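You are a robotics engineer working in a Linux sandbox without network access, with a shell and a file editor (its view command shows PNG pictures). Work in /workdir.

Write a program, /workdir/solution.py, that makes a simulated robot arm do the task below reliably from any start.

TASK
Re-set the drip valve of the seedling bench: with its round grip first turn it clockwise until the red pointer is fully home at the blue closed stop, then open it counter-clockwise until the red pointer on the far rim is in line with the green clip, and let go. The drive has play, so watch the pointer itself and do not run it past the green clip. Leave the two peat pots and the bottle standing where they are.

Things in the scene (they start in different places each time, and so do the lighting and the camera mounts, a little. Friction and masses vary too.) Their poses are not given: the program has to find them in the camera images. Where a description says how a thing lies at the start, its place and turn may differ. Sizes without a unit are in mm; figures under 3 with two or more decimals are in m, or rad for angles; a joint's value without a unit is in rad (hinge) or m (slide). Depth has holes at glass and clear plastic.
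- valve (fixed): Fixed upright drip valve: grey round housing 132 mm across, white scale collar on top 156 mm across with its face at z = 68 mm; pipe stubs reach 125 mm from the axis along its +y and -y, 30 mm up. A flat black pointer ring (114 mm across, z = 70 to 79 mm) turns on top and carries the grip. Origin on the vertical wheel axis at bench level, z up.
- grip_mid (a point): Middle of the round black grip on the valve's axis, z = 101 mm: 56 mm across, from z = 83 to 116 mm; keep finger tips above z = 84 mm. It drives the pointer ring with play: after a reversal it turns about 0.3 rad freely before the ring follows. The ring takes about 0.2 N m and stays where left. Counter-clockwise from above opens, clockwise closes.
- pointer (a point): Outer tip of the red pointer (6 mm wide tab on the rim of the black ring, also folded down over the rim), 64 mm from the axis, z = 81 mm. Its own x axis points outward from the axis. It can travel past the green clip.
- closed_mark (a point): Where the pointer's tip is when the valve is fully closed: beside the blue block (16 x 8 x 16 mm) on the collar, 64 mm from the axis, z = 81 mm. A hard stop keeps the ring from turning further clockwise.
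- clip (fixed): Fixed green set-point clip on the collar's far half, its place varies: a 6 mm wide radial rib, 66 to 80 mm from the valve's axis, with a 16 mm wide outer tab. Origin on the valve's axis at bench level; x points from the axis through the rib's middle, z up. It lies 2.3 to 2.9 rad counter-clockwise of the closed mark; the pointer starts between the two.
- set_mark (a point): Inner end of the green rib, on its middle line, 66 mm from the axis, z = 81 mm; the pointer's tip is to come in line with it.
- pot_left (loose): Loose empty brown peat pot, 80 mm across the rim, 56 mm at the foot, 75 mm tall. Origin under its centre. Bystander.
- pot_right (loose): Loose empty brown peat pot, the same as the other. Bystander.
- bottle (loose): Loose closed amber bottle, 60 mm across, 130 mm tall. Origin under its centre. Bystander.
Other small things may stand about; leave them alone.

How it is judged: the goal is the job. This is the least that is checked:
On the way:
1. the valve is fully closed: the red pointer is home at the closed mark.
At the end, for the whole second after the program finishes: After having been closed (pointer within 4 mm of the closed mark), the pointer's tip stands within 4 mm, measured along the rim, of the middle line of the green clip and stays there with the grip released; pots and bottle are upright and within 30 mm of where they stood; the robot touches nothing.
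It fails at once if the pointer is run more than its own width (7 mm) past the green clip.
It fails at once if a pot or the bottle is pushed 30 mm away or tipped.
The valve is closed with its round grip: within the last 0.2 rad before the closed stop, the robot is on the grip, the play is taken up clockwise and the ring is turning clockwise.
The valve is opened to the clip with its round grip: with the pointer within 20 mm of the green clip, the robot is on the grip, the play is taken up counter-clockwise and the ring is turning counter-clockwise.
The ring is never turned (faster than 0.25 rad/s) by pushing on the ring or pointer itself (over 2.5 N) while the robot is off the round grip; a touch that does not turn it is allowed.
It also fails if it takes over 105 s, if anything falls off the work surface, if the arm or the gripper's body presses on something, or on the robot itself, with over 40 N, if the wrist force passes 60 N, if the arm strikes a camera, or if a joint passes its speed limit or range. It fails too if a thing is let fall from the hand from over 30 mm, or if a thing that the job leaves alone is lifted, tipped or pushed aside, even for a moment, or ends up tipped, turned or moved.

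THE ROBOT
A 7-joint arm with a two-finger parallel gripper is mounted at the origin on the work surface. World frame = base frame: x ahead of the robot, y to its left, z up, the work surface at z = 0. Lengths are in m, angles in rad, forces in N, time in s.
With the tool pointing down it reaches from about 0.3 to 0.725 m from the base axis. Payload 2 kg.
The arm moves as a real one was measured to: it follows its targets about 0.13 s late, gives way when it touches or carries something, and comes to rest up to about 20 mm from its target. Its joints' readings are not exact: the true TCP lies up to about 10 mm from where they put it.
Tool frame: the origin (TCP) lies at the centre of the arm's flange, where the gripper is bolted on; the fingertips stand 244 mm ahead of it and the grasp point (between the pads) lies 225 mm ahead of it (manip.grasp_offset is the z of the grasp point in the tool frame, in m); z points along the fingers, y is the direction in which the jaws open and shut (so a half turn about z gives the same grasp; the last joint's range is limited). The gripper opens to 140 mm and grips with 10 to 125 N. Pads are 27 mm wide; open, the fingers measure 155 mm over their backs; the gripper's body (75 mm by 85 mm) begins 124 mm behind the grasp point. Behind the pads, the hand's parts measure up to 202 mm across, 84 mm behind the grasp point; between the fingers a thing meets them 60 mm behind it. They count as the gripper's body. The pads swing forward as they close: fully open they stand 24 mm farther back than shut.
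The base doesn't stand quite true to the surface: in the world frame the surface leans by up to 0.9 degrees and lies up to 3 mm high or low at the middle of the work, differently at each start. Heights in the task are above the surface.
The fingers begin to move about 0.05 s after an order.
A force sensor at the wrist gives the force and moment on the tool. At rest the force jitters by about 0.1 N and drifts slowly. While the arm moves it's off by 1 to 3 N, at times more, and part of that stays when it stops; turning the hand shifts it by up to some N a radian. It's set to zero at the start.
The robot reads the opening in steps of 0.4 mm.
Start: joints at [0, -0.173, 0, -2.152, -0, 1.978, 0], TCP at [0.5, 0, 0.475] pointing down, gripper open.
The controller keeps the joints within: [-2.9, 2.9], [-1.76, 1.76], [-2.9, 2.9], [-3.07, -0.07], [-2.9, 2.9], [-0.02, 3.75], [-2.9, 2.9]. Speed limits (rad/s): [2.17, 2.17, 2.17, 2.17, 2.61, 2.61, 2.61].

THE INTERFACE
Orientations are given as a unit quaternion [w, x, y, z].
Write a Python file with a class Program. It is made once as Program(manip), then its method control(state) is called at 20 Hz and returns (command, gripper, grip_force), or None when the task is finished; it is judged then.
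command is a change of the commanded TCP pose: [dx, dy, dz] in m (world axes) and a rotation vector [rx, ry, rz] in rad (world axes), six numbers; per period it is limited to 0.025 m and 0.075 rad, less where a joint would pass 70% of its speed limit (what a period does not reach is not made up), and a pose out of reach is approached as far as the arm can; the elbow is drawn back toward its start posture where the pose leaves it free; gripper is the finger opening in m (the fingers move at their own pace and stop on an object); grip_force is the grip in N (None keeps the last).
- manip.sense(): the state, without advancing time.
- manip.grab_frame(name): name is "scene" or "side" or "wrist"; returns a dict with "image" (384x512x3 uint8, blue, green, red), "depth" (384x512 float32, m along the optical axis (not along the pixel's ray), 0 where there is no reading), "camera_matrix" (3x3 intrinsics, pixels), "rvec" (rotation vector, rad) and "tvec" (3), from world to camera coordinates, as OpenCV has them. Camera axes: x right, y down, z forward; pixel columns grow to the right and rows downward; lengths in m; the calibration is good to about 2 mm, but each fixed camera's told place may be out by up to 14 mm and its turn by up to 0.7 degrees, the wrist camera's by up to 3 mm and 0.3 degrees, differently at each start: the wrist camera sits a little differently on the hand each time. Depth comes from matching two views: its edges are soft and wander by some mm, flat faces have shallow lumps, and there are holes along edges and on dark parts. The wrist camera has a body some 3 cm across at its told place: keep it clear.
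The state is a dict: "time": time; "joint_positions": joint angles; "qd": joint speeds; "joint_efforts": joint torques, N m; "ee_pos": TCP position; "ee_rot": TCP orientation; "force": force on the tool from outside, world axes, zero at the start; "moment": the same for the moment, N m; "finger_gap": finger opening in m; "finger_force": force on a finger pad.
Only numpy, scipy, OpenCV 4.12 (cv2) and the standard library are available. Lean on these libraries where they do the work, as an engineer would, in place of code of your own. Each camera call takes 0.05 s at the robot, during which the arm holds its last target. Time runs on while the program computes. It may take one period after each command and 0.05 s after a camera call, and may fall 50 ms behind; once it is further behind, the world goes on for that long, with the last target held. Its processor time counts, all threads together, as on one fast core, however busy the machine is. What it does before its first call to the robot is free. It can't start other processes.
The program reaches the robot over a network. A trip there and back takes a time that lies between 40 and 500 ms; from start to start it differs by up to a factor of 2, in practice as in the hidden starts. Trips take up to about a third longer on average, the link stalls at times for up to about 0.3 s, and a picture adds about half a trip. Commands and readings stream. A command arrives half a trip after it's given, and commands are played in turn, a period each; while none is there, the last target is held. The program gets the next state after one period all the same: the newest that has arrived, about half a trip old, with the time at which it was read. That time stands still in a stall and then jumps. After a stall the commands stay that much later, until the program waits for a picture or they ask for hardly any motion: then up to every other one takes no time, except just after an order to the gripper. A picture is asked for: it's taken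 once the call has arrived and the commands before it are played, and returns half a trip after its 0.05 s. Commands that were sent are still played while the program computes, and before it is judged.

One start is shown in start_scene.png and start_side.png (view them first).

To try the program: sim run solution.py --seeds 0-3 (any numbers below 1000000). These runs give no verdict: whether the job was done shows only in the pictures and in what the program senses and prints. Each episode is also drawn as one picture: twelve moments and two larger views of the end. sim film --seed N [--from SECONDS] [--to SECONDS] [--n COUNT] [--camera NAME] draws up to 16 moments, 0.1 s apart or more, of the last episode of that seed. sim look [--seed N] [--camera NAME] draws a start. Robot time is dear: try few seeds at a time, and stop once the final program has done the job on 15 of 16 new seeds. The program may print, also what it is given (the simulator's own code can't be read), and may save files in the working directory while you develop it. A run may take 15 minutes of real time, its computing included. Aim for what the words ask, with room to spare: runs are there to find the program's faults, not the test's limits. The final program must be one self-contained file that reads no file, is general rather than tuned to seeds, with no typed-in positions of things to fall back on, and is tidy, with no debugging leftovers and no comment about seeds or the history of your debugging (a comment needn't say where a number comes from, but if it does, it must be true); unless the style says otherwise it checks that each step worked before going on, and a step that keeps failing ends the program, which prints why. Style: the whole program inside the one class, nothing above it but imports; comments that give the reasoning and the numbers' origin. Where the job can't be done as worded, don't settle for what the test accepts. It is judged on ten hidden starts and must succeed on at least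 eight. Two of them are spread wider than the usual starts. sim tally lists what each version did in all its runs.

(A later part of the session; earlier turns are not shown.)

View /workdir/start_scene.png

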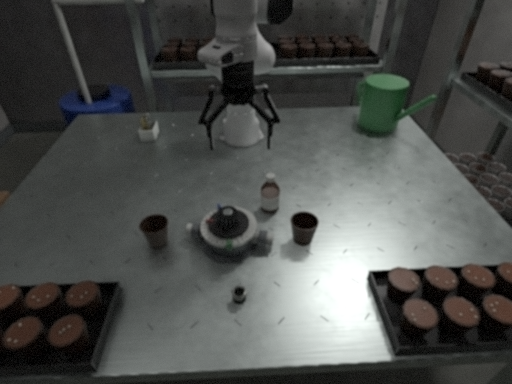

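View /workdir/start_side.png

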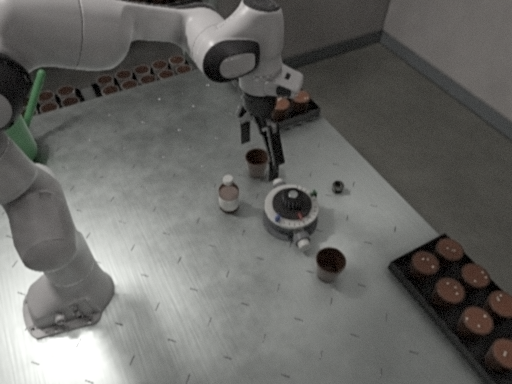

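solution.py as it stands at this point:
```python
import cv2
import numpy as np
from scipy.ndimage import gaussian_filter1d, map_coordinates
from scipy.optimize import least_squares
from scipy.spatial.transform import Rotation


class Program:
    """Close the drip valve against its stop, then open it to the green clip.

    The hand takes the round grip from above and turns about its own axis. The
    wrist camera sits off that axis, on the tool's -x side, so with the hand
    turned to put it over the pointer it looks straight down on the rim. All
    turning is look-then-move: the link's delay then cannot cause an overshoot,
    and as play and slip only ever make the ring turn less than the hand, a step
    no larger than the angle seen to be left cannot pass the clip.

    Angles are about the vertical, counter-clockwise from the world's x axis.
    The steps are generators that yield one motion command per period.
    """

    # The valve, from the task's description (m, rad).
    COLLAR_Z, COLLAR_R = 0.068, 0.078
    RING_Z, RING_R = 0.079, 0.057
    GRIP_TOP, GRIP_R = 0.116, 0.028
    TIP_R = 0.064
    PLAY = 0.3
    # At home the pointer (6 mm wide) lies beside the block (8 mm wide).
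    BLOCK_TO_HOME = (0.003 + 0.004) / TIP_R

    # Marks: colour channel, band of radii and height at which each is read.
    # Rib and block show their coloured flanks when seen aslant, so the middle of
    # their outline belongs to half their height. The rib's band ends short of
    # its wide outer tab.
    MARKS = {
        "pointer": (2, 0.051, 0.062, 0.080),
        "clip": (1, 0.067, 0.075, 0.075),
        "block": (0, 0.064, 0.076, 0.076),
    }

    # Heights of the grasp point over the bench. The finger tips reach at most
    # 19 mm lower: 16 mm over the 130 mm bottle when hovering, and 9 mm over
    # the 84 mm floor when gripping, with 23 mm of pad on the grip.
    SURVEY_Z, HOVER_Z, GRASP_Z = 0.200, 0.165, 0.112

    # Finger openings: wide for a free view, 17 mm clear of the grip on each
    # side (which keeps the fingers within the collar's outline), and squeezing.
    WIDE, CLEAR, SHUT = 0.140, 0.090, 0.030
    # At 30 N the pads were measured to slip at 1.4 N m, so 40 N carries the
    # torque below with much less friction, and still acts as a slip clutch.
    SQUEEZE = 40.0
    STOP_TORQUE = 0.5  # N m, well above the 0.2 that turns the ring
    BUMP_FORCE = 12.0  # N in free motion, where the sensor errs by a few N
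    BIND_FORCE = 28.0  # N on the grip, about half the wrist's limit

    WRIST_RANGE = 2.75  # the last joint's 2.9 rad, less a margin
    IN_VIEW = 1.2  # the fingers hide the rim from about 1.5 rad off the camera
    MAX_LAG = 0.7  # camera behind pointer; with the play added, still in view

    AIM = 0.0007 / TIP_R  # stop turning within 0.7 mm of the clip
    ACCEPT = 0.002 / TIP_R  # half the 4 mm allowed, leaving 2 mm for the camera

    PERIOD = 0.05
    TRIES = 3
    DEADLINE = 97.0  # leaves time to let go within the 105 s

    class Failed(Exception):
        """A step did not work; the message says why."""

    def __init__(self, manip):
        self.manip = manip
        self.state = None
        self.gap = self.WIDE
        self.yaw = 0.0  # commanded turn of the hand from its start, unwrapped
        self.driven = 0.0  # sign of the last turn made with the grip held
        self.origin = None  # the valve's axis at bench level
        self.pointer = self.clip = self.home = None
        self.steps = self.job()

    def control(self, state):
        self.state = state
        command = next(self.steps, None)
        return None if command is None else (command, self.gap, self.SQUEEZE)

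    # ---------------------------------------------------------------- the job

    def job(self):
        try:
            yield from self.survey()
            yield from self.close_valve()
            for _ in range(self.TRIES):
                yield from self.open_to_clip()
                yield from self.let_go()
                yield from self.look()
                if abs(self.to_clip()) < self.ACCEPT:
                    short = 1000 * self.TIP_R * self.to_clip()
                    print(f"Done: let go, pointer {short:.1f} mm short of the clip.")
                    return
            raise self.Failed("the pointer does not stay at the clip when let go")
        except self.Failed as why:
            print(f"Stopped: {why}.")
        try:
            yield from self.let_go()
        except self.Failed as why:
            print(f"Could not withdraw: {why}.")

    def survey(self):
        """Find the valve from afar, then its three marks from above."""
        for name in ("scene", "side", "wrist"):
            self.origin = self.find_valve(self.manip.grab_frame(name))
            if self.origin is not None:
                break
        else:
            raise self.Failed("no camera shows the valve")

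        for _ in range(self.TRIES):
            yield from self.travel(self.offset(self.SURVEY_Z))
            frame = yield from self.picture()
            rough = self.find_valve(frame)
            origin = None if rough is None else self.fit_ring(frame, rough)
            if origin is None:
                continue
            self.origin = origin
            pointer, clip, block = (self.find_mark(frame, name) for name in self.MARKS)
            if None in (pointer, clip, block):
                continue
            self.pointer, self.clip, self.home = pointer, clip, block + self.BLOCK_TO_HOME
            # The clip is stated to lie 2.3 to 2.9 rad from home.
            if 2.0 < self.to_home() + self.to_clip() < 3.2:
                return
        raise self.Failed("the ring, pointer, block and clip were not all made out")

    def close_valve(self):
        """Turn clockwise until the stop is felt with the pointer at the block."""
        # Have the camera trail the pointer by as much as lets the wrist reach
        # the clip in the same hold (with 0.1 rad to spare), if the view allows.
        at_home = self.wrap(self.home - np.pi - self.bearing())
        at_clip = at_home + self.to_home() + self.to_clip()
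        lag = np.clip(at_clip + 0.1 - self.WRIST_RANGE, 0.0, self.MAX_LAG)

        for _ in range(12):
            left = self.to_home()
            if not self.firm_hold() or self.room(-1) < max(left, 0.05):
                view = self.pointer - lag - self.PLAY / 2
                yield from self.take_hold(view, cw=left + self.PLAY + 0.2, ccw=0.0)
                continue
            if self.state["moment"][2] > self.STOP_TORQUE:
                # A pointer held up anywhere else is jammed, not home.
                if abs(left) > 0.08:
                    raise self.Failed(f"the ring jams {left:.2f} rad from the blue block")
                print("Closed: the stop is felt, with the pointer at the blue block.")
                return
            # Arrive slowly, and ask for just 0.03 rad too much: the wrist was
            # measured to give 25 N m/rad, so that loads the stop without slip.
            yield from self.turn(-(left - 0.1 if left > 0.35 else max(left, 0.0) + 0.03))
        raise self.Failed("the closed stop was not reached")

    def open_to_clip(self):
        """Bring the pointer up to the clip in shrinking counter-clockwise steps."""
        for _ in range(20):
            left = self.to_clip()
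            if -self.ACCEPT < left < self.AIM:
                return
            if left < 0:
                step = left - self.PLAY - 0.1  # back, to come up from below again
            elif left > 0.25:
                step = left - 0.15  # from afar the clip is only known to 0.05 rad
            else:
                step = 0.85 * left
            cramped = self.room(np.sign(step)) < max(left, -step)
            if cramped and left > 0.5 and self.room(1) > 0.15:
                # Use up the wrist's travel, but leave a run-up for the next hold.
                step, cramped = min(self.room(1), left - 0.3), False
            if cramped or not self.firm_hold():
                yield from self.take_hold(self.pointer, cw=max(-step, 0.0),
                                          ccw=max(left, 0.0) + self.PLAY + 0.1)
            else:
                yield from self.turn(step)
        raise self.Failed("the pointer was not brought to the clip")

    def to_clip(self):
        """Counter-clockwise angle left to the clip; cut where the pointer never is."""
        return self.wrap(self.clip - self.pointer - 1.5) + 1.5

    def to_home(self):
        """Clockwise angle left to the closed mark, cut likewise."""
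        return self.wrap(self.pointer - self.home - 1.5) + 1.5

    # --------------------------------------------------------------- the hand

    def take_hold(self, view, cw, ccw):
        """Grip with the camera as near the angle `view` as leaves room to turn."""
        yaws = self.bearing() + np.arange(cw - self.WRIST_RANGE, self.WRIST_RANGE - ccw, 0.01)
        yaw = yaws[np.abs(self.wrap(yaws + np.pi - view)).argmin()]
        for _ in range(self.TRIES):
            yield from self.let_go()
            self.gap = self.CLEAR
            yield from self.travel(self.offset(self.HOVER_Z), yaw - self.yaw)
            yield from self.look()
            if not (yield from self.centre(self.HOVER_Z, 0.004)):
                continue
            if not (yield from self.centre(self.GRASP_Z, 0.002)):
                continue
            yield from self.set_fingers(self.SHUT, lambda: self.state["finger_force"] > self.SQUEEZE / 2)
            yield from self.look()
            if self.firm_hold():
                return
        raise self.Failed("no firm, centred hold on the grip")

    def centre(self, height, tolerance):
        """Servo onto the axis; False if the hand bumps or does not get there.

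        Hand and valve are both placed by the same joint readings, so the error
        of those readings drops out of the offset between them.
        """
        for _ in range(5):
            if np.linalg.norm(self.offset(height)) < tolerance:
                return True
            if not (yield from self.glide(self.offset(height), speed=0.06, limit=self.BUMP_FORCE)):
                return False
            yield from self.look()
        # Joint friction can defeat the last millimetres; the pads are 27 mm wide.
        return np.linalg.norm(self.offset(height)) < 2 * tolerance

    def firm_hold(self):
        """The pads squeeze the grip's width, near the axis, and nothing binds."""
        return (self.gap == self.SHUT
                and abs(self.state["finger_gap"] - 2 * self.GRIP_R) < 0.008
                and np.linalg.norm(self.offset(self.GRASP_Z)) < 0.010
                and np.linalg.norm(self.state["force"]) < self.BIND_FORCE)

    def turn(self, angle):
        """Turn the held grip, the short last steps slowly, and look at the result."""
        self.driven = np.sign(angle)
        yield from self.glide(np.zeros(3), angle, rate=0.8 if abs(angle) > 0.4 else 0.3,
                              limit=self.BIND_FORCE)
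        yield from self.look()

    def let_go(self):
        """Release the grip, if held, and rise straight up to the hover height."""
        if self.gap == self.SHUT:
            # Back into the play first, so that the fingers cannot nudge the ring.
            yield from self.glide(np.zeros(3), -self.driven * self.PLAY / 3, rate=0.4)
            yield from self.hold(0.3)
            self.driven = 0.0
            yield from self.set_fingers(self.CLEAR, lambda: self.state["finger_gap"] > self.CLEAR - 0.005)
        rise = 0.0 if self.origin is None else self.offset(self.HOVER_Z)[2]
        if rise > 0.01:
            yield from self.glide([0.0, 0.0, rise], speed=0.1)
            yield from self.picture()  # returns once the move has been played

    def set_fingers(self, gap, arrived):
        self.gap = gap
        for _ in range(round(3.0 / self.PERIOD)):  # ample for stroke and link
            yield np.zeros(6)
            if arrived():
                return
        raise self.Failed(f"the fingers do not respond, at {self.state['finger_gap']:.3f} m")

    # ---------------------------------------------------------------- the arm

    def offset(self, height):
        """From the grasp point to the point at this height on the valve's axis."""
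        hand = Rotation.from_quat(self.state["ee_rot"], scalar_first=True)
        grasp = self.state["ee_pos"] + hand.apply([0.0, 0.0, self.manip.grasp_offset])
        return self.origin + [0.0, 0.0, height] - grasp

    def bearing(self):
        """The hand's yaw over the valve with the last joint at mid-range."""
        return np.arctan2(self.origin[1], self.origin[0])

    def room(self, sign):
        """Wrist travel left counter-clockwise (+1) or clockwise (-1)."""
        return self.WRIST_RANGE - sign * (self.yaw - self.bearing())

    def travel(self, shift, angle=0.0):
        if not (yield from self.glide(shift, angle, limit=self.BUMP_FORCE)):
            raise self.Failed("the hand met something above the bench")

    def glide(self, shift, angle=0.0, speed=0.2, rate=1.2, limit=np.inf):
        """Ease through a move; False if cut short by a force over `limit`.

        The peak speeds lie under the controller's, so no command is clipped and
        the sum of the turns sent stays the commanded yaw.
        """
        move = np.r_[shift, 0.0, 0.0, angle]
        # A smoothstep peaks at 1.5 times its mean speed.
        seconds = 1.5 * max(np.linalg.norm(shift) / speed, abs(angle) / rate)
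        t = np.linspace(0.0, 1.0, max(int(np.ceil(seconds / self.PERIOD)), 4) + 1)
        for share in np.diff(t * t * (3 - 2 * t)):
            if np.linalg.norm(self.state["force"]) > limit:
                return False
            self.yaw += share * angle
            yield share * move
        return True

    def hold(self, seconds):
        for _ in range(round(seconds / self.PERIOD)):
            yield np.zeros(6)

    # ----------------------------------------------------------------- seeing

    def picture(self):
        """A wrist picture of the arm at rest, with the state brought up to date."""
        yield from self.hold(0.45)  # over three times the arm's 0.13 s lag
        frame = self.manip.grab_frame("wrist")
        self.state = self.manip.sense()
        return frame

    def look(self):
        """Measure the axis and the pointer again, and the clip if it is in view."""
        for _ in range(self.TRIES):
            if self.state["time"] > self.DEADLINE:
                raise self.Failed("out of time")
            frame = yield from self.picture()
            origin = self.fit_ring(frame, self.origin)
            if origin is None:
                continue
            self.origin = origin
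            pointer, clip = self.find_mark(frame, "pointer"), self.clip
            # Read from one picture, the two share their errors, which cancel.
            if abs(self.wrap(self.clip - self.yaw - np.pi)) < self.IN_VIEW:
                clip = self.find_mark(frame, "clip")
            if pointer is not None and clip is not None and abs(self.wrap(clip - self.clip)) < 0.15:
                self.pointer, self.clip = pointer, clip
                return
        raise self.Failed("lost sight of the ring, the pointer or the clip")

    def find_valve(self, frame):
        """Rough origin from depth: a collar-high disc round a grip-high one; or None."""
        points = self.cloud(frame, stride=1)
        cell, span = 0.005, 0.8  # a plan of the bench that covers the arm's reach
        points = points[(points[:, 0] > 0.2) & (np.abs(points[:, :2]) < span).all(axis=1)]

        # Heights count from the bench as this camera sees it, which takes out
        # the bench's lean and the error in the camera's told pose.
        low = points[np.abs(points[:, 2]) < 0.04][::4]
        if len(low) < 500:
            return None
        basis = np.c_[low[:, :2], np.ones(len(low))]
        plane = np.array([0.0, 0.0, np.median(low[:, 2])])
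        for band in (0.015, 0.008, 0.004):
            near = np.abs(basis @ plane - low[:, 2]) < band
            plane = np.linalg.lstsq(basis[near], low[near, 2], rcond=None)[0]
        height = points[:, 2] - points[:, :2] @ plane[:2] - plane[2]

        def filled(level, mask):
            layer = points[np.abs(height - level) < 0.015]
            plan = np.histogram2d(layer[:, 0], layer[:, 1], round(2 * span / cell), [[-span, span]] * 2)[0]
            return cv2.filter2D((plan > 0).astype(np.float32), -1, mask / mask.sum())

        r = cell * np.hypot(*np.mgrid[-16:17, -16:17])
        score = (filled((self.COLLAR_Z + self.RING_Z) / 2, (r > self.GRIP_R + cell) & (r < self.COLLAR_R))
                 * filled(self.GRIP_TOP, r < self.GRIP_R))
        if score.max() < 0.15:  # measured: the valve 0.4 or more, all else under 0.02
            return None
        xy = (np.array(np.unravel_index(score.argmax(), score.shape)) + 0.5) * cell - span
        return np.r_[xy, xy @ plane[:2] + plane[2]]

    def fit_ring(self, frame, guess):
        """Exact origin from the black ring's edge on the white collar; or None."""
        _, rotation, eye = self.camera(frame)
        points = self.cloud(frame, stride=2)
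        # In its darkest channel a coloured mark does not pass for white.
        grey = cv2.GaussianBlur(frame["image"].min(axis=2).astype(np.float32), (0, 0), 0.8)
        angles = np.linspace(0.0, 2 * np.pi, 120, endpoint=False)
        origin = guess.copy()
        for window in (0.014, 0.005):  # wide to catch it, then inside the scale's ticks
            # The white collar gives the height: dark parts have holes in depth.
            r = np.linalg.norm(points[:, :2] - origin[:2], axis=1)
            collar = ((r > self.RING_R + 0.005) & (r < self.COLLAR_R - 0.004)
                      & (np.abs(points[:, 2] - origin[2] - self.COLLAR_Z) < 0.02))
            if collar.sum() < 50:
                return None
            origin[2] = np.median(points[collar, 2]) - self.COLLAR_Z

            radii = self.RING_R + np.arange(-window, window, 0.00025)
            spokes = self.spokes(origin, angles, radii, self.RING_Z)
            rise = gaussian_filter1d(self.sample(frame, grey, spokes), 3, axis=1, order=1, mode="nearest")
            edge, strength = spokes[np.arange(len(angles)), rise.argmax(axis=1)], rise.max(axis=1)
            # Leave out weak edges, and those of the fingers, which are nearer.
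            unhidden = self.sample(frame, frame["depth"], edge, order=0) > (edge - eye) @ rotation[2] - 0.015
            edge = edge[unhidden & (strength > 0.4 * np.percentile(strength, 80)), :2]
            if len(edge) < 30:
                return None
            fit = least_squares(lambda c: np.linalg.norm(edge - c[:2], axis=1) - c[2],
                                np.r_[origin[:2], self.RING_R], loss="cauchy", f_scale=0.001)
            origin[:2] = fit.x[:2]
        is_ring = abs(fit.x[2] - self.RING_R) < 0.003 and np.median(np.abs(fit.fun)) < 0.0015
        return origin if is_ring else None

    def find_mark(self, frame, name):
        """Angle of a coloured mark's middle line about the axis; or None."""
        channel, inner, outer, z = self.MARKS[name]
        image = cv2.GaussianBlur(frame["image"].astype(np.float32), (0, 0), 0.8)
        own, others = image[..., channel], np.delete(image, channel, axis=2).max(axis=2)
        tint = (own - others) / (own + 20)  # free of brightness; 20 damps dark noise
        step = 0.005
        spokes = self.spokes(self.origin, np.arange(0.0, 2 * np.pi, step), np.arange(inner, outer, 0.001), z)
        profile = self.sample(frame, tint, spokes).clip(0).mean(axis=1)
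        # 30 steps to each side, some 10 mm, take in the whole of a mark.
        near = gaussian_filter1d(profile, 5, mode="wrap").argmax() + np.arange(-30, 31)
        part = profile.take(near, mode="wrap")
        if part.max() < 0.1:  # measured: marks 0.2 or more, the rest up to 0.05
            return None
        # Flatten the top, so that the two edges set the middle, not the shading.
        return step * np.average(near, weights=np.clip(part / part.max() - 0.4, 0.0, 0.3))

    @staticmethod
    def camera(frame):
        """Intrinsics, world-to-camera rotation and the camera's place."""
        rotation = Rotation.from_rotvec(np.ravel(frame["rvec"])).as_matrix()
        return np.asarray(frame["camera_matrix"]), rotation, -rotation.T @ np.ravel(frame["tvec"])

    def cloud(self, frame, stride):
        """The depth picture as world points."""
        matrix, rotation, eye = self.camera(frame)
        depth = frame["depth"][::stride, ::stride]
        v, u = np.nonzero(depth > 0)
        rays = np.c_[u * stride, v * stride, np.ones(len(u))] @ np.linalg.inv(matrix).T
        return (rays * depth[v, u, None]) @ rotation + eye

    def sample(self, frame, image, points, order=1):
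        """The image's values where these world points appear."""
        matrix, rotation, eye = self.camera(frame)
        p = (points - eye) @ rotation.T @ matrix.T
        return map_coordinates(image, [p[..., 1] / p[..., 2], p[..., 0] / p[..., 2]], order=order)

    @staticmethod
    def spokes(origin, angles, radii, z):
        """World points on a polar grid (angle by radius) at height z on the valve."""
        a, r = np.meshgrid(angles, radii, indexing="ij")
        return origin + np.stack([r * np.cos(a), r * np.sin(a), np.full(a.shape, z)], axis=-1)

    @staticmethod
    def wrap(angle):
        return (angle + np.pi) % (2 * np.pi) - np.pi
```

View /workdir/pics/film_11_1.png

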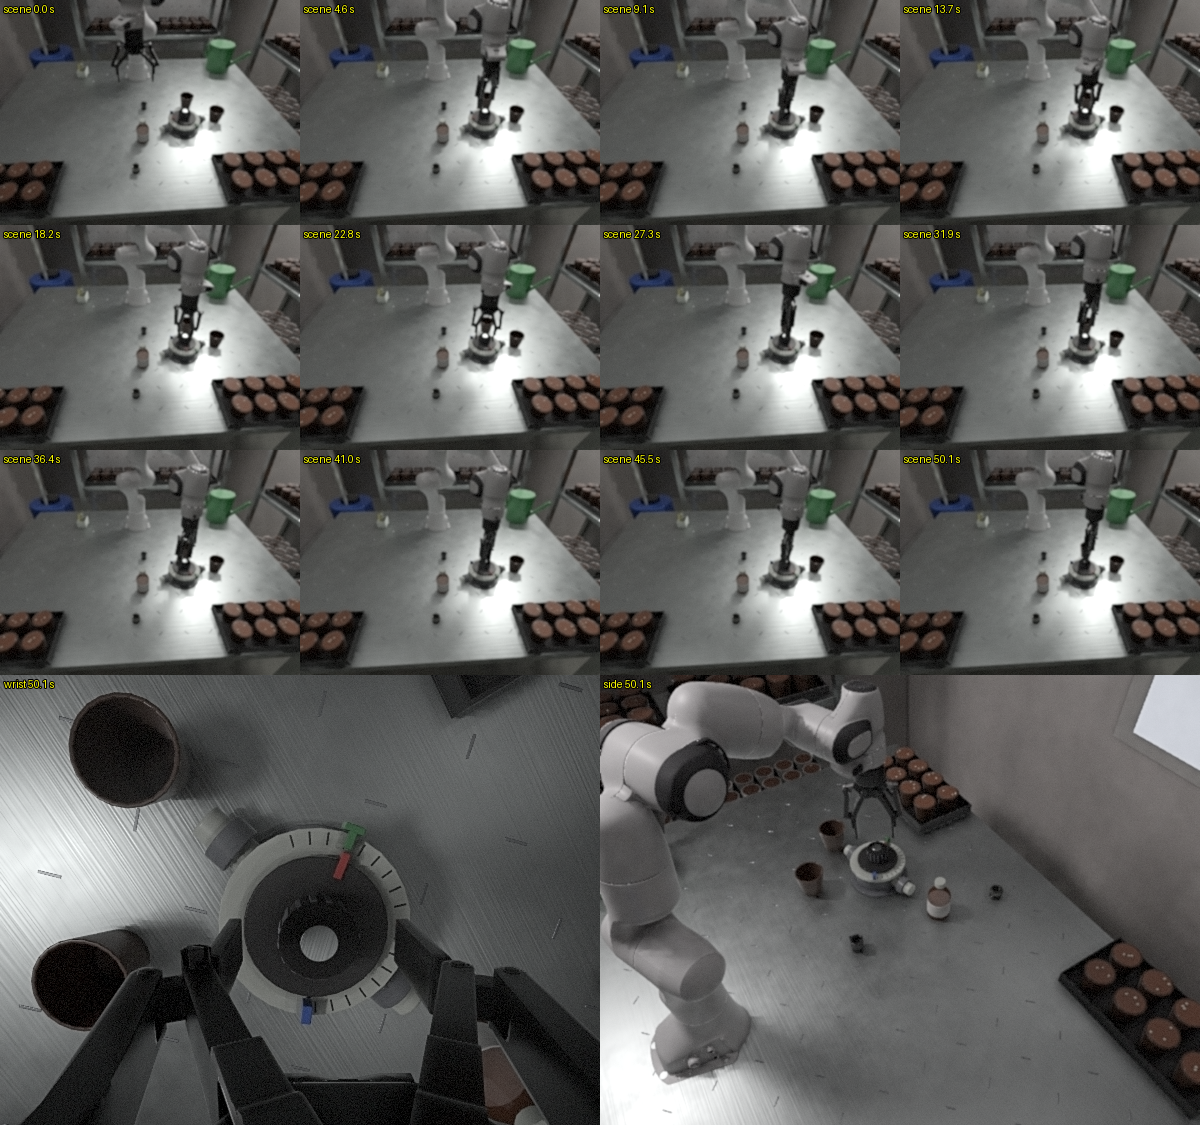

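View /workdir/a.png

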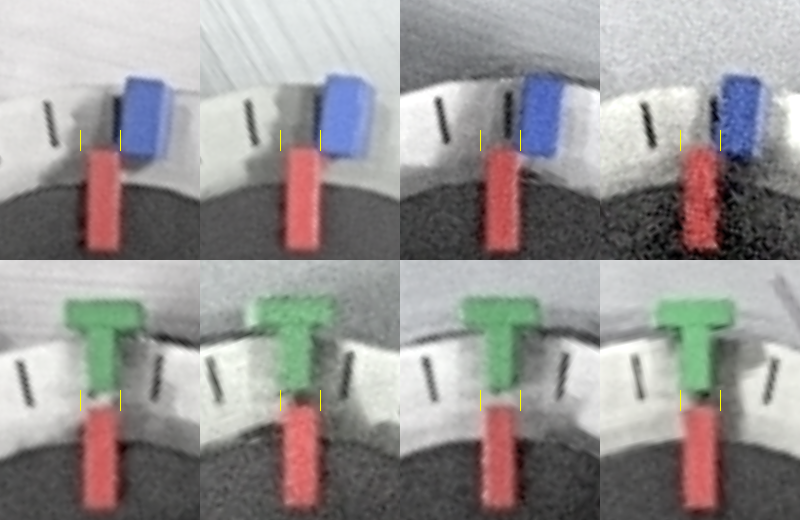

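```bash
cd /workdir; python3 - <<'E'
s=open('solution.py').read()
def rep(a,b):
    global s
    assert s.count(a)==1,a
    s=s.replace(a,b)
rep('''    # 19 mm lower: 16 mm over the 130 mm bottle when hovering, and 9 mm over
    # the 84 mm floor when gripping, with 23 mm of pad on the grip.
    SURVEY_Z, HOVER_Z, GRASP_Z = 0.200, 0.165, 0.112
''','''    # 19 mm lower: 21 mm over the 130 mm bottle when hovering, 5 mm over the
    # grip when poised, and 9 mm over the 84 mm floor when gripping.
    SURVEY_Z, HOVER_Z, POISE_Z, GRASP_Z = 0.200, 0.170, 0.140, 0.112
''')
rep('''17 mm clear of the grip on each
    # side (which''','''27 mm clear of the grip on each
    # side (which''')
rep("0.140, 0.090, 0.030","0.140, 0.110, 0.030")
rep('''    BUMP_FORCE = 12.0  # N in free motion, where the sensor errs by a few N
    BIND_FORCE = 28.0  # N on the grip, about half the wrist's limit
''','''    # A change of force that cuts a move short, N. The sensor errs by up to 3 N
    # in motion, and by some N more for each radian that the hand turns.
    SHIFT_GUARD, TURN_GUARD = 10.0, 20.0
    BIND_FORCE = 25.0  # N; a hold that loads the wrist more is taken afresh
''')
rep('''in the same hold (with 0.1 rad to spare), if the view allows.''','''in the same hold (with 0.15 rad to spare), if the view allows.''')
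rep("at_clip + 0.1 - self","at_clip + 0.15 - self")
rep('''                view = self.pointer - lag - self.PLAY / 2
''','''                # The hand gains up to the whole play on the pointer as it opens.
                view = self.pointer - lag - self.PLAY
''')
rep("MAX_LAG = 0.7  # camera behind pointer; with the play added, still in view","MAX_LAG = 0.6  # camera behind pointer; with twice the play added, still in view")
rep('''            if not (yield from self.centre(self.HOVER_Z, 0.004)):''','''            # Joint friction was seen to throw the hand 12 mm aside as it starts
            # down, so it is centred on the way, just over the grip.
            if not (yield from self.centre(self.POISE_Z, 0.005)):''')
rep("speed=0.06, limit=self.BUMP_FORCE","speed=0.06, guard=self.SHIFT_GUARD")
rep("limit=self.BIND_FORCE","guard=self.TURN_GUARD")
rep("angle, limit=self.BUMP_FORCE","angle, guard=self.TURN_GUARD")
rep("limit=np.inf","guard=np.inf")
rep("False if cut short by a force over `limit`.","False if cut short by a force change over `guard`.")
rep('''        for share in np.diff(t * t * (3 - 2 * t)):
            if np.linalg.norm(self.state["force"]) > limit:''','''        force = np.array(self.state["force"])
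        for share in np.diff(t * t * (3 - 2 * t)):
            if np.linalg.norm(self.state["force"] - force) > guard:''')
open('solution.py','w').write(s)
E
cat solution.py tail.txt > dbg.py; sim run dbg.py --seeds 2-5
```

```text
seed 2: ran (33.17 s, 0.07 s of it while the program computed)
  peaks (forces smoothed over 0.04 s; joint_speed as a share of its limit): {'wrist_N': 5.12, 'joint_speed': 0.4}
  printed:
    t  4.6 yaw 0.507 q7 -0.45 d 0.57 home 0.736 clip 1.839 (6.054) off [ -0.9  -4.6 -61.2] F [1. 0. 1.] Mz -0.00 gap 0.1099 qd 0.002
    t  6.7 yaw 0.507 q7 -0.46 d 0.57 home 0.736 clip 1.839 (6.054) off [ -0.   -1.9 -28.5] F [ 0. -0. -0.] Mz 0.00 gap 0.1099 qd 0.002
    t  8.6 yaw 0.507 q7 -0.46 d 0.57 home 0.738 clip 1.837 (6.054) off [0.1 1.1 0. ] F [ 0. -0.  0.] Mz -0.00 gap 0.1099 qd 0.001
    t 10.7 yaw 0.507 q7 -0.46 d 0.57 home 0.738 clip 1.837 (6.054) off [ 0.   1.1 -0.5] F [-1.  1.  2.] Mz -0.02 gap 0.0533 qd 0.002
    t 13.2 yaw -0.130 q7 0.13 d 0.68 home 0.213 clip 2.361 (6.054) off [ 0.1  0.3 -0.3] F [-0.  1. -0.] Mz 0.21 gap 0.0533 qd 0.002
    t 15.7 yaw -0.374 q7 0.35 d 0.72 home 0.008 clip 2.567 (6.054) off [ 0.1  0.1 -0.2] F [-0.  2. -0.] Mz 0.79 gap 0.0533 qd 0.002
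    Closed: the stop is felt, with the pointer at the blue block.
    t 21.5 yaw 2.043 q7 -1.97 d 0.31 home 2.014 clip 0.563 (6.056) off [-1.2  1.4 -0.9] F [-1.  1.  0.] Mz -0.19 gap 0.0533 qd 0.003
    t 23.6 yaw 2.457 q7 -2.38 d 0.30 home 2.423 clip 0.152 (6.053) off [-1.6  0.9 -0.9] F [-2.  1.  2.] Mz -0.18 gap 0.0533 qd 0.002
    t 25.5 yaw 2.585 q7 -2.51 d 0.31 home 2.556 clip 0.018 (6.052) off [-1.8  0.6 -0.9] F [-2.  1.  4.] Mz -0.17 gap 0.0533 qd 0.002
    t 26.8 yaw 2.601 q7 -2.53 d 0.31 home 2.574 clip -0.000 (6.053) off [-1.8  0.4 -0.8] F [-3.  1.  4.] Mz -0.19 gap 0.0533 qd 0.003
    t 31.6 yaw 2.501 q7 -2.48 d 0.41 home 2.572 clip 0.001 (6.052) off [ -6.8   7.  -52.3] F [-1.  0. -0.] Mz 0.02 gap 0.1099 qd 0.002
    Done: let go, pointer 0.0 mm short of the clip.
    data/r_614_22.pkl
seed 3: ran (57.92 s, 0.13 s of it while the program computed)
  peaks (forces smoothed over 0.04 s; joint_speed as a share of its limit): {'wrist_N': 12.82, 'joint_speed': 0.46}
  printed:
    t  4.7 yaw 0.771 q7 -0.98 d 0.91 home 0.920 clip 1.705 (0.242) off [ -0.1  -0.1 -57.7] F [-1. -0. -0.] Mz -0.01 gap 0.1099 qd 0.003
    t  6.5 yaw 0.771 q7 -0.99 d 0.91 home 0.919 clip 1.706 (0.242) off [  5.2   0.2 -34. ] F [-0.  0. -0.] Mz 0.02 gap 0.1099 qd 0.004
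    t  7.9 yaw 0.771 q7 -0.99 d 0.91 home 0.919 clip 1.705 (0.242) off [  2.3   0.5 -26.8] F [-0. -0. -0.] Mz -0.00 gap 0.1099 qd 0.001
    t  9.7 yaw 0.771 q7 -0.99 d 0.90 home 0.915 clip 1.709 (0.242) off [-2.   2.1 -0.6] F [-1. -0. -0.] Mz -0.01 gap 0.1099 qd 0.001
    t 10.9 yaw 0.771 q7 -0.99 d 0.90 home 0.916 clip 1.708 (0.242) off [-1.4  0.8  0.3] F [-1. -0. -0.] Mz -0.00 gap 0.1099 qd 0.005
    t 12.8 yaw 0.771 q7 -0.99 d 0.90 home 0.918 clip 1.707 (0.242) off [ 0.  -0.5 -0.5] F [-2.  1.  4.] Mz 0.00 gap 0.0529 qd 0.003
    t 15.5 yaw -0.046 q7 -0.21 d 1.04 home 0.239 clip 2.385 (0.242) off [-0.6 -0.7 -0.3] F [-5.  2.  7.] Mz 0.20 gap 0.0529 qd 0.002
    t 17.9 yaw -0.316 q7 0.04 d 1.07 home 0.001 clip 2.624 (0.242) off [-0.9 -0.6 -0.3] F [-4.  2.  7.] Mz 0.73 gap 0.0529 qd 0.002
    Closed: the stop is felt, with the pointer at the blue block.
    t 23.7 yaw 2.158 q7 -2.36 d 0.68 home 2.082 clip 0.543 (0.242) off [ 0.5  0.2 -0.5] F [ 1.  0. -1.] Mz -0.21 gap 0.0529 qd 0.002
    t 26.1 yaw 2.401 q7 -2.61 d 0.68 home 2.324 clip 0.313 (0.254) off [ 0.6  0.4 -0.5] F [ 0.  0. -1.] Mz -0.20 gap 0.0529 qd 0.001
    t 37.1 yaw -2.974 q7 2.70 d -0.24 home 2.310 clip 0.312 (0.239) off [  0.6   6.4 -54.7] F [-0. -1. -0.] Mz 0.02 gap 0.1099 qd 0.002
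    t 38.9 yaw -2.974 q7 2.71 d -0.24 home 2.311 clip 0.311 (0.239) off [  6.7   0.2 -38.8] F [-0. -1. -0.] Mz 0.01 gap 0.1099 qd 0.001
    t 40.3 yaw -2.974 q7 2.72 d -0.24 home 2.310 clip 0.311 (0.238) off [  1.7  -1.5 -26.3] F [-1. -1. -0.] Mz 0.01 gap 0.1099 qd 0.002
    t 42.1 yaw -2.974 q7 2.72 d -0.24 home 2.311 clip 0.312 (0.240) off [-2.4 -2.3 -1. ] F [-1. -1. -0.] Mz 0.01 gap 0.1099 qd 0.002
    t 43.5 yaw -2.974 q7 2.72 d -0.24 home 2.310 clip 0.314 (0.241) off [-1.7 -1.9 -0.3] F [-1. -1. -0.] Mz 0.01 gap 0.1099 qd 0.003
    t 44.7 yaw -2.974 q7 2.72 d -0.24 home 2.310 clip 0.312 (0.240) off [-0.5 -0.2  0.6] F [-0. -1. -0.] Mz 0.01 gap 0.1099 qd 0.001
    t 46.5 yaw -2.974 q7 2.72 d -0.24 home 2.312 clip 0.312 (0.242) off [-0.7  0.6  0. ] F [-1.  0.  2.] Mz 0.01 gap 0.0529 qd 0.002
    t 48.4 yaw -2.812 q7 2.59 d -0.33 home 2.380 clip 0.242 (0.239) off [-0.8  0.7 -0. ] F [-1. -1. -0.] Mz -0.19 gap 0.0529 qd 0.007
    t 50.6 yaw -2.606 q7 2.39 d -0.34 home 2.581 clip 0.037 (0.235) off [-0.9  0.8  0. ] F [-1. -1.  0.] Mz -0.20 gap 0.0529 qd 0.005
    t 51.9 yaw -2.574 q7 2.36 d -0.34 home 2.612 clip 0.006 (0.236) off [-0.9  0.7  0. ] F [-2. -1. -0.] Mz -0.20 gap 0.0529 qd 0.002
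    t 56.4 yaw -2.674 q7 2.42 d -0.24 home 2.613 clip 0.006 (0.236) off [ -5.2   1.  -51.5] F [-0. -1. -1.] Mz 0.02 gap 0.1099 qd 0.002
    Done: let go, pointer 0.4 mm short of the clip.
    data/r_456_-102.pkl
seed 4: ran (29.69 s, 0.08 s of it while the program computed)
  peaks (forces smoothed over 0.04 s; joint_speed as a share of its limit): {'wrist_N': 6.7, 'joint_speed': 0.3}
  printed:
    t  4.0 yaw 0.145 q7 -0.26 d 0.80 home 0.622 clip 2.027 (6.116) off [  0.8  -0.7 -57.4] F [0. 0. 0.] Mz 0.01 gap 0.1099 qd 0.003
    t  5.7 yaw 0.145 q7 -0.26 d 0.80 home 0.621 clip 2.028 (6.116) off [  0.5  -0.6 -31.7] F [1. 0. 0.] Mz -0.00 gap 0.1099 qd 0.003
    t  7.5 yaw 0.145 q7 -0.26 d 0.80 home 0.622 clip 2.026 (6.116) off [-0.2  0.   0.1] F [ 1. -0.  0.] Mz 0.01 gap 0.1099 qd 0.003
    t  9.1 yaw 0.145 q7 -0.26 d 0.80 home 0.622 clip 2.026 (6.116) off [-0.3 -0.4 -0.4] F [-0.  0.  2.] Mz 0.01 gap 0.0533 qd 0.002
    t 11.0 yaw -0.377 q7 0.22 d 1.03 home 0.330 clip 2.319 (6.116) off [-0.5 -0.5 -0.4] F [ 0.  3. -0.] Mz 0.19 gap 0.0533 qd 0.003
    t 13.8 yaw -0.737 q7 0.55 d 1.08 home 0.015 clip 2.633 (6.116) off [-0.5 -0.5 -0.5] F [ 1.  3. -0.] Mz 0.96 gap 0.0533 qd 0.001
    Closed: the stop is felt, with the pointer at the blue block.
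    t 19.5 yaw 1.746 q7 -1.82 d 0.66 home 2.079 clip 0.570 (6.116) off [-0.1  1.  -0.8] F [ 4. -2.  3.] Mz -0.20 gap 0.0533 qd 0.012
    t 21.3 yaw 2.166 q7 -2.24 d 0.66 home 2.502 clip 0.148 (6.117) off [-0.7  1.1 -1.1] F [ 5. -1.  1.] Mz -0.20 gap 0.0533 qd 0.008
    t 22.9 yaw 2.292 q7 -2.37 d 0.66 home 2.630 clip 0.018 (6.115) off [-1.1  1.1 -1.2] F [3. 1. 4.] Mz -0.17 gap 0.0533 qd 0.010
    t 24.1 yaw 2.307 q7 -2.38 d 0.67 home 2.648 clip 0.002 (6.118) off [-1.1  0.9 -1.2] F [2. 1. 4.] Mz -0.19 gap 0.0533 qd 0.008
    t 28.2 yaw 2.207 q7 -2.33 d 0.77 home 2.650 clip -0.001 (6.116) off [ -1.6   3.7 -52.7] F [2. 1. 0.] Mz 0.01 gap 0.1099 qd 0.004
    Done: let go, pointer -0.1 mm short of the clip.
    data/r_632_-79.pkl
seed 5: ran (29.09 s, 0.14 s of it while the program computed)
  peaks (forces smoothed over 0.04 s; joint_speed as a share of its limit): {'wrist_N': 7.38, 'joint_speed': 0.35}
  printed:
    t  3.9 yaw 0.521 q7 -0.25 d 0.52 home 0.544 clip 2.024 (6.210) off [  0.5  -5.1 -57. ] F [-0. -1. -0.] Mz 0.03 gap 0.1099 qd 0.006
    t  5.6 yaw 0.521 q7 -0.26 d 0.52 home 0.542 clip 2.026 (6.210) off [  0.3  -1.2 -28.7] F [ 0. -0.  0.] Mz 0.01 gap 0.1099 qd 0.005
    t  7.3 yaw 0.521 q7 -0.26 d 0.52 home 0.543 clip 2.025 (6.210) off [ 0.  -0.5 -0. ] F [ 0. -1. -0.] Mz 0.02 gap 0.1099 qd 0.002
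    t  8.8 yaw 0.521 q7 -0.26 d 0.52 home 0.543 clip 2.025 (6.210) off [-0.9  0.4 -0.7] F [-1. -1.  2.] Mz 0.01 gap 0.0533 qd 0.003
    t 10.6 yaw 0.078 q7 0.14 d 0.74 home 0.322 clip 2.246 (6.210) off [-0.8  0.4 -0.7] F [-2.  1.  2.] Mz 0.19 gap 0.0533 qd 0.003
    t 13.4 yaw -0.273 q7 0.47 d 0.79 home 0.012 clip 2.556 (6.210) off [-0.7  0.4 -0.6] F [ 1.  1. -0.] Mz 0.83 gap 0.0533 qd 0.001
    Closed: the stop is felt, with the pointer at the blue block.
    t 18.9 yaw 2.133 q7 -1.87 d 0.37 home 2.007 clip 0.566 (6.215) off [-1.   0.2 -1.4] F [ 2. -3. -2.] Mz -0.21 gap 0.0533 qd 0.001
    t 20.7 yaw 2.549 q7 -2.28 d 0.37 home 2.417 clip 0.154 (6.213) off [-0.9 -0.  -1.4] F [ 3. -2. -2.] Mz -0.21 gap 0.0533 qd 0.002
    t 22.4 yaw 2.679 q7 -2.41 d 0.37 home 2.547 clip 0.023 (6.211) off [-0.9 -0.1 -1.5] F [ 3. -1. -2.] Mz -0.21 gap 0.0533 qd 0.001
    t 23.5 yaw 2.698 q7 -2.43 d 0.37 home 2.566 clip 0.004 (6.212) off [-0.9 -0.2 -1.5] F [ 3. -1. -2.] Mz -0.23 gap 0.0533 qd 0.004
    t 27.6 yaw 2.598 q7 -2.37 d 0.47 home 2.571 clip -0.001 (6.212) off [  0.5  -0.7 -51.3] F [ 0. -2. -0.] Mz -0.01 gap 0.1099 qd 0.003
    Done: let go, pointer -0.1 mm short of the clip.
    data/r_473_116.pkl
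seed 2 drawn, picture: /workdir/pics/film_15_2.png
seed 3 drawn, picture: /workdir/pics/film_15_3.png
seed 4 drawn, picture: /workdir/pics/film_15_4.png
seed 5 drawn, picture: /workdir/pics/film_15_5.png
4 run
```

```bash
cd /workdir; python3 - <<'E'
s=open('solution.py').read()
def rep(a,b):
    global s
    assert s.count(a)==1,a
    s=s.replace(a,b)
rep('''                yield from self.take_hold(self.pointer, cw=max(-step, 0.0),
                                          ccw=max(left, 0.0) + self.PLAY + 0.1)
''','''                # Room for the last stretch is enough: asking for more could turn
                # the camera away from the pointer.
                yield from self.take_hold(self.pointer, cw=max(-step, 0.0),
                                          ccw=np.clip(left, 0.0, 0.5) + self.PLAY + 0.1)
''')
rep('''                    short = 1000 * self.TIP_R * self.to_clip()
                    print(f"Done: let go, pointer {short:.1f} mm short of the clip.")''','''                    error = -1000 * self.TIP_R * self.to_clip()
                    print(f"Done: grip released, pointer {error:+.1f} mm from the clip's middle.")''')
open('solution.py','w').write(s)
E
cat solution.py tail.txt > fault.py; cat >> fault.py <<'E'
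B2 = Program
class Program(B2):
    n = 0; fake = False; bias = 0.0
    def open_to_clip(self):
        self.n += 1; self.fake = self.n == 1
        yield from B2.open_to_clip(self)
        if self.n == 1: self.bias = -0.04; print('INJECT overshoot')
    def to_clip(self): return B2.to_clip(self) + self.bias
    def firm_hold(self):
        if self.fake:
            self.fake = False; print('INJECT lost hold'); return False
        return B2.firm_hold(self)
E
sim run fault.py --seeds 5 | cut -c1-130
```

```text
seed 5: ran (83.51 s, 0.15 s of it while the program computed)
  peaks (forces smoothed over 0.04 s; joint_speed as a share of its limit): {'wrist_N': 9.94, 'joint_speed': 0.41}
  printed:
    t  3.9 yaw 0.521 q7 -0.25 d 0.52 home 0.544 clip 2.024 (6.210) off [  0.5  -5.1 -57. ] F [-0. -1. -0.] Mz 0.03 gap 0.1099 qd 0
    t  5.6 yaw 0.521 q7 -0.26 d 0.52 home 0.542 clip 2.026 (6.210) off [  0.3  -1.2 -28.7] F [ 0. -0.  0.] Mz 0.01 gap 0.1099 qd 0
    t  7.3 yaw 0.521 q7 -0.26 d 0.52 home 0.543 clip 2.025 (6.210) off [ 0.  -0.5 -0. ] F [ 0. -1. -0.] Mz 0.02 gap 0.1099 qd 0.00
    t  8.8 yaw 0.521 q7 -0.26 d 0.52 home 0.543 clip 2.025 (6.210) off [-0.9  0.4 -0.7] F [-1. -1.  2.] Mz 0.01 gap 0.0533 qd 0.00
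    t 10.6 yaw 0.078 q7 0.14 d 0.74 home 0.322 clip 2.246 (6.210) off [-0.8  0.4 -0.7] F [-2.  1.  2.] Mz 0.19 gap 0.0533 qd 0.003
    t 13.4 yaw -0.273 q7 0.47 d 0.79 home 0.012 clip 2.556 (6.210) off [-0.7  0.4 -0.6] F [ 1.  1. -0.] Mz 0.83 gap 0.0533 qd 0.00
    Closed: the stop is felt, with the pointer at the blue block.
    INJECT lost hold
    t 18.4 yaw 0.512 q7 -0.24 d -0.00 home 0.008 clip 2.560 (6.210) off [ -1.3  -4.2 -57.3] F [-0. -1. -0.] Mz 0.02 gap 0.1099 qd 
    t 20.1 yaw 0.512 q7 -0.25 d -0.00 home 0.010 clip 2.559 (6.210) off [  8.1  -0.6 -37.1] F [ 0. -0.  0.] Mz 0.01 gap 0.1099 qd 
    t 21.3 yaw 0.512 q7 -0.25 d -0.01 home 0.005 clip 2.564 (6.210) off [  3.5  -0.  -25.7] F [-0. -1.  0.] Mz 0.02 gap 0.1099 qd 
    t 22.9 yaw 0.512 q7 -0.26 d -0.01 home 0.004 clip 2.564 (6.210) off [-3.5  0.4 -0.7] F [-0. -0.  0.] Mz 0.02 gap 0.1099 qd 0.0
    t 24.1 yaw 0.512 q7 -0.26 d -0.01 home 0.006 clip 2.563 (6.210) off [-2.5  0.7 -0. ] F [-0. -1. -0.] Mz 0.04 gap 0.1099 qd 0.0
    t 25.3 yaw 0.512 q7 -0.26 d -0.01 home 0.003 clip 2.565 (6.210) off [-1.1  0.9  1.4] F [ 0. -1. -0.] Mz 0.02 gap 0.1099 qd 0.0
    t 26.4 yaw 0.512 q7 -0.26 d -0.01 home 0.005 clip 2.564 (6.210) off [-0.9 -0.1  1.4] F [-0. -1.  0.] Mz 0.02 gap 0.1099 qd 0.0
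    t 28.0 yaw 0.512 q7 -0.26 d -0.01 home 0.003 clip 2.565 (6.210) off [-1.1  0.2  0.9] F [-0. -1.  1.] Mz 0.03 gap 0.0533 qd 0.0
    t 33.1 yaw 2.777 q7 -2.51 d -0.32 home 1.962 clip 0.607 (6.210) off [-0.5 -0.3  0.2] F [ 4. -1. -5.] Mz -0.22 gap 0.0529 qd 0.
    t 35.2 yaw 2.993 q7 -2.72 d -0.32 home 2.174 clip 0.392 (6.208) off [-0.4 -0.4  0.2] F [ 4. -0. -5.] Mz -0.24 gap 0.0529 qd 0.
    t 40.2 yaw 2.194 q7 -1.97 d 0.49 home 2.180 clip 0.393 (6.215) off [ -0.5  -1.4 -57.6] F [-0. -2.  0.] Mz -0.01 gap 0.1099 qd 
    t 41.9 yaw 2.194 q7 -1.97 d 0.49 home 2.184 clip 0.391 (6.217) off [  5.1  -0.  -36.1] F [-0. -2.  0.] Mz 0.01 gap 0.1099 qd 0
    t 43.1 yaw 2.194 q7 -1.97 d 0.49 home 2.182 clip 0.392 (6.216) off [  1.8  -0.5 -27.7] F [-0. -2. -0.] Mz 0.00 gap 0.1099 qd 0
    t 44.8 yaw 2.194 q7 -1.97 d 0.49 home 2.180 clip 0.395 (6.216) off [-1.6 -0.5 -0.1] F [ 0. -2.  0.] Mz 0.04 gap 0.1099 qd 0.00
    t 46.3 yaw 2.194 q7 -1.97 d 0.49 home 2.180 clip 0.393 (6.215) off [-1.1  0.3 -0.9] F [-2. -0.  3.] Mz 0.00 gap 0.0529 qd 0.00
    t 48.5 yaw 2.437 q7 -2.17 d 0.39 home 2.324 clip 0.248 (6.214) off [-1.1  0.3 -1. ] F [-0.  0. -1.] Mz -0.20 gap 0.0529 qd 0.0
    t 50.6 yaw 2.648 q7 -2.38 d 0.38 home 2.532 clip 0.037 (6.211) off [-1.1  0.2 -1.1] F [-0. -0. -1.] Mz -0.21 gap 0.0529 qd 0.0
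    t 51.7 yaw 2.679 q7 -2.42 d 0.38 home 2.563 clip 0.006 (6.211) off [-1.1  0.1 -1. ] F [ 0.  0. -1.] Mz -0.19 gap 0.0529 qd 0.0
    INJECT overshoot
    t 55.8 yaw 2.579 q7 -2.36 d 0.49 home 2.568 clip -0.037 (6.213) off [ -6.2   0.  -51.1] F [ 0. -2.  0.] Mz -0.02 gap 0.1099 qd
    t 56.9 yaw 2.588 q7 -2.36 d 0.48 home 2.568 clip -0.036 (6.213) off [ -2.9   0.9 -57.6] F [ 0. -2.  0.] Mz 0.00 gap 0.1099 qd 
    t 58.6 yaw 2.588 q7 -2.36 d 0.48 home 2.568 clip -0.036 (6.214) off [  7.7   3.6 -36.2] F [ 0. -2. -0.] Mz 0.01 gap 0.1099 qd 
    t 59.8 yaw 2.588 q7 -2.36 d 0.48 home 2.568 clip -0.037 (6.213) off [  3.8   2.3 -25.5] F [-0. -2.  0.] Mz 0.01 gap 0.1099 qd 
    t 61.0 yaw 2.588 q7 -2.36 d 0.48 home 2.570 clip -0.039 (6.213) off [ -0.5  -0.  -28.5] F [ 0. -2. -0.] Mz -0.00 gap 0.1099 qd
    t 62.7 yaw 2.588 q7 -2.36 d 0.49 home 2.573 clip -0.039 (6.216) off [-4. -1. -1.] F [ 0. -1.  0.] Mz -0.00 gap 0.1099 qd 0.003
    t 63.8 yaw 2.588 q7 -2.36 d 0.48 home 2.571 clip -0.039 (6.214) off [-1.9 -0.5  1.2] F [-0. -2.  0.] Mz -0.00 gap 0.1099 qd 0.
    t 65.0 yaw 2.588 q7 -2.36 d 0.48 home 2.572 clip -0.038 (6.216) off [-1.4 -0.5  1.6] F [ 0. -1.  0.] Mz -0.01 gap 0.1099 qd 0.
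    t 66.1 yaw 2.588 q7 -2.36 d 0.48 home 2.573 clip -0.039 (6.215) off [-1.4 -0.4  1.6] F [ 0. -2.  1.] Mz -0.01 gap 0.1099 qd 0.
    t 67.2 yaw 2.588 q7 -2.36 d 0.48 home 2.573 clip -0.039 (6.215) off [-1.4 -0.5  1.6] F [ 0. -2.  0.] Mz 0.00 gap 0.1099 qd 0.0
    t 68.8 yaw 2.588 q7 -2.36 d 0.48 home 2.565 clip -0.035 (6.211) off [-1.2  0.2  0.7] F [ 1. -3.  0.] Mz -0.01 gap 0.0533 qd 0.
    t 70.6 yaw 2.153 q7 -1.93 d 0.74 home 2.394 clip 0.140 (6.216) off [-1.1  0.4  0.8] F [-1. -5.  3.] Mz 0.24 gap 0.0533 qd 0.00
    t 72.2 yaw 2.272 q7 -2.01 d 0.62 home 2.392 clip 0.139 (6.213) off [-1.1  0.5  0.7] F [ 2. -3. -1.] Mz 0.02 gap 0.0533 qd 0.00
    t 73.7 yaw 2.390 q7 -2.13 d 0.50 home 2.391 clip 0.140 (6.213) off [-1.1  0.4  0.7] F [ 2. -3. -3.] Mz 0.02 gap 0.0533 qd 0.00
    t 75.2 yaw 2.509 q7 -2.24 d 0.38 home 2.393 clip 0.139 (6.214) off [-1.2  0.3  0.6] F [ 2. -2. -3.] Mz -0.21 gap 0.0533 qd 0.0
    t 76.8 yaw 2.627 q7 -2.36 d 0.38 home 2.508 clip 0.021 (6.211) off [-1.1  0.3  0.6] F [ 3. -2. -3.] Mz -0.21 gap 0.0533 qd 0.0
    t 77.9 yaw 2.645 q7 -2.38 d 0.38 home 2.526 clip 0.004 (6.211) off [-1.1  0.3  0.7] F [ 3. -2. -4.] Mz -0.20 gap 0.0533 qd 0.0
    t 82.0 yaw 2.545 q7 -2.32 d 0.48 home 2.529 clip 0.003 (6.214) off [ -0.5  -0.2 -56.8] F [ 0. -2. -0.] Mz 0.01 gap 0.1099 qd 0
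    Done: grip released, pointer -0.2 mm from the clip's middle.
    data/r_473_116.pkl
seed 5 drawn, picture: /workdir/pics/film_16_5.png
1 run
```

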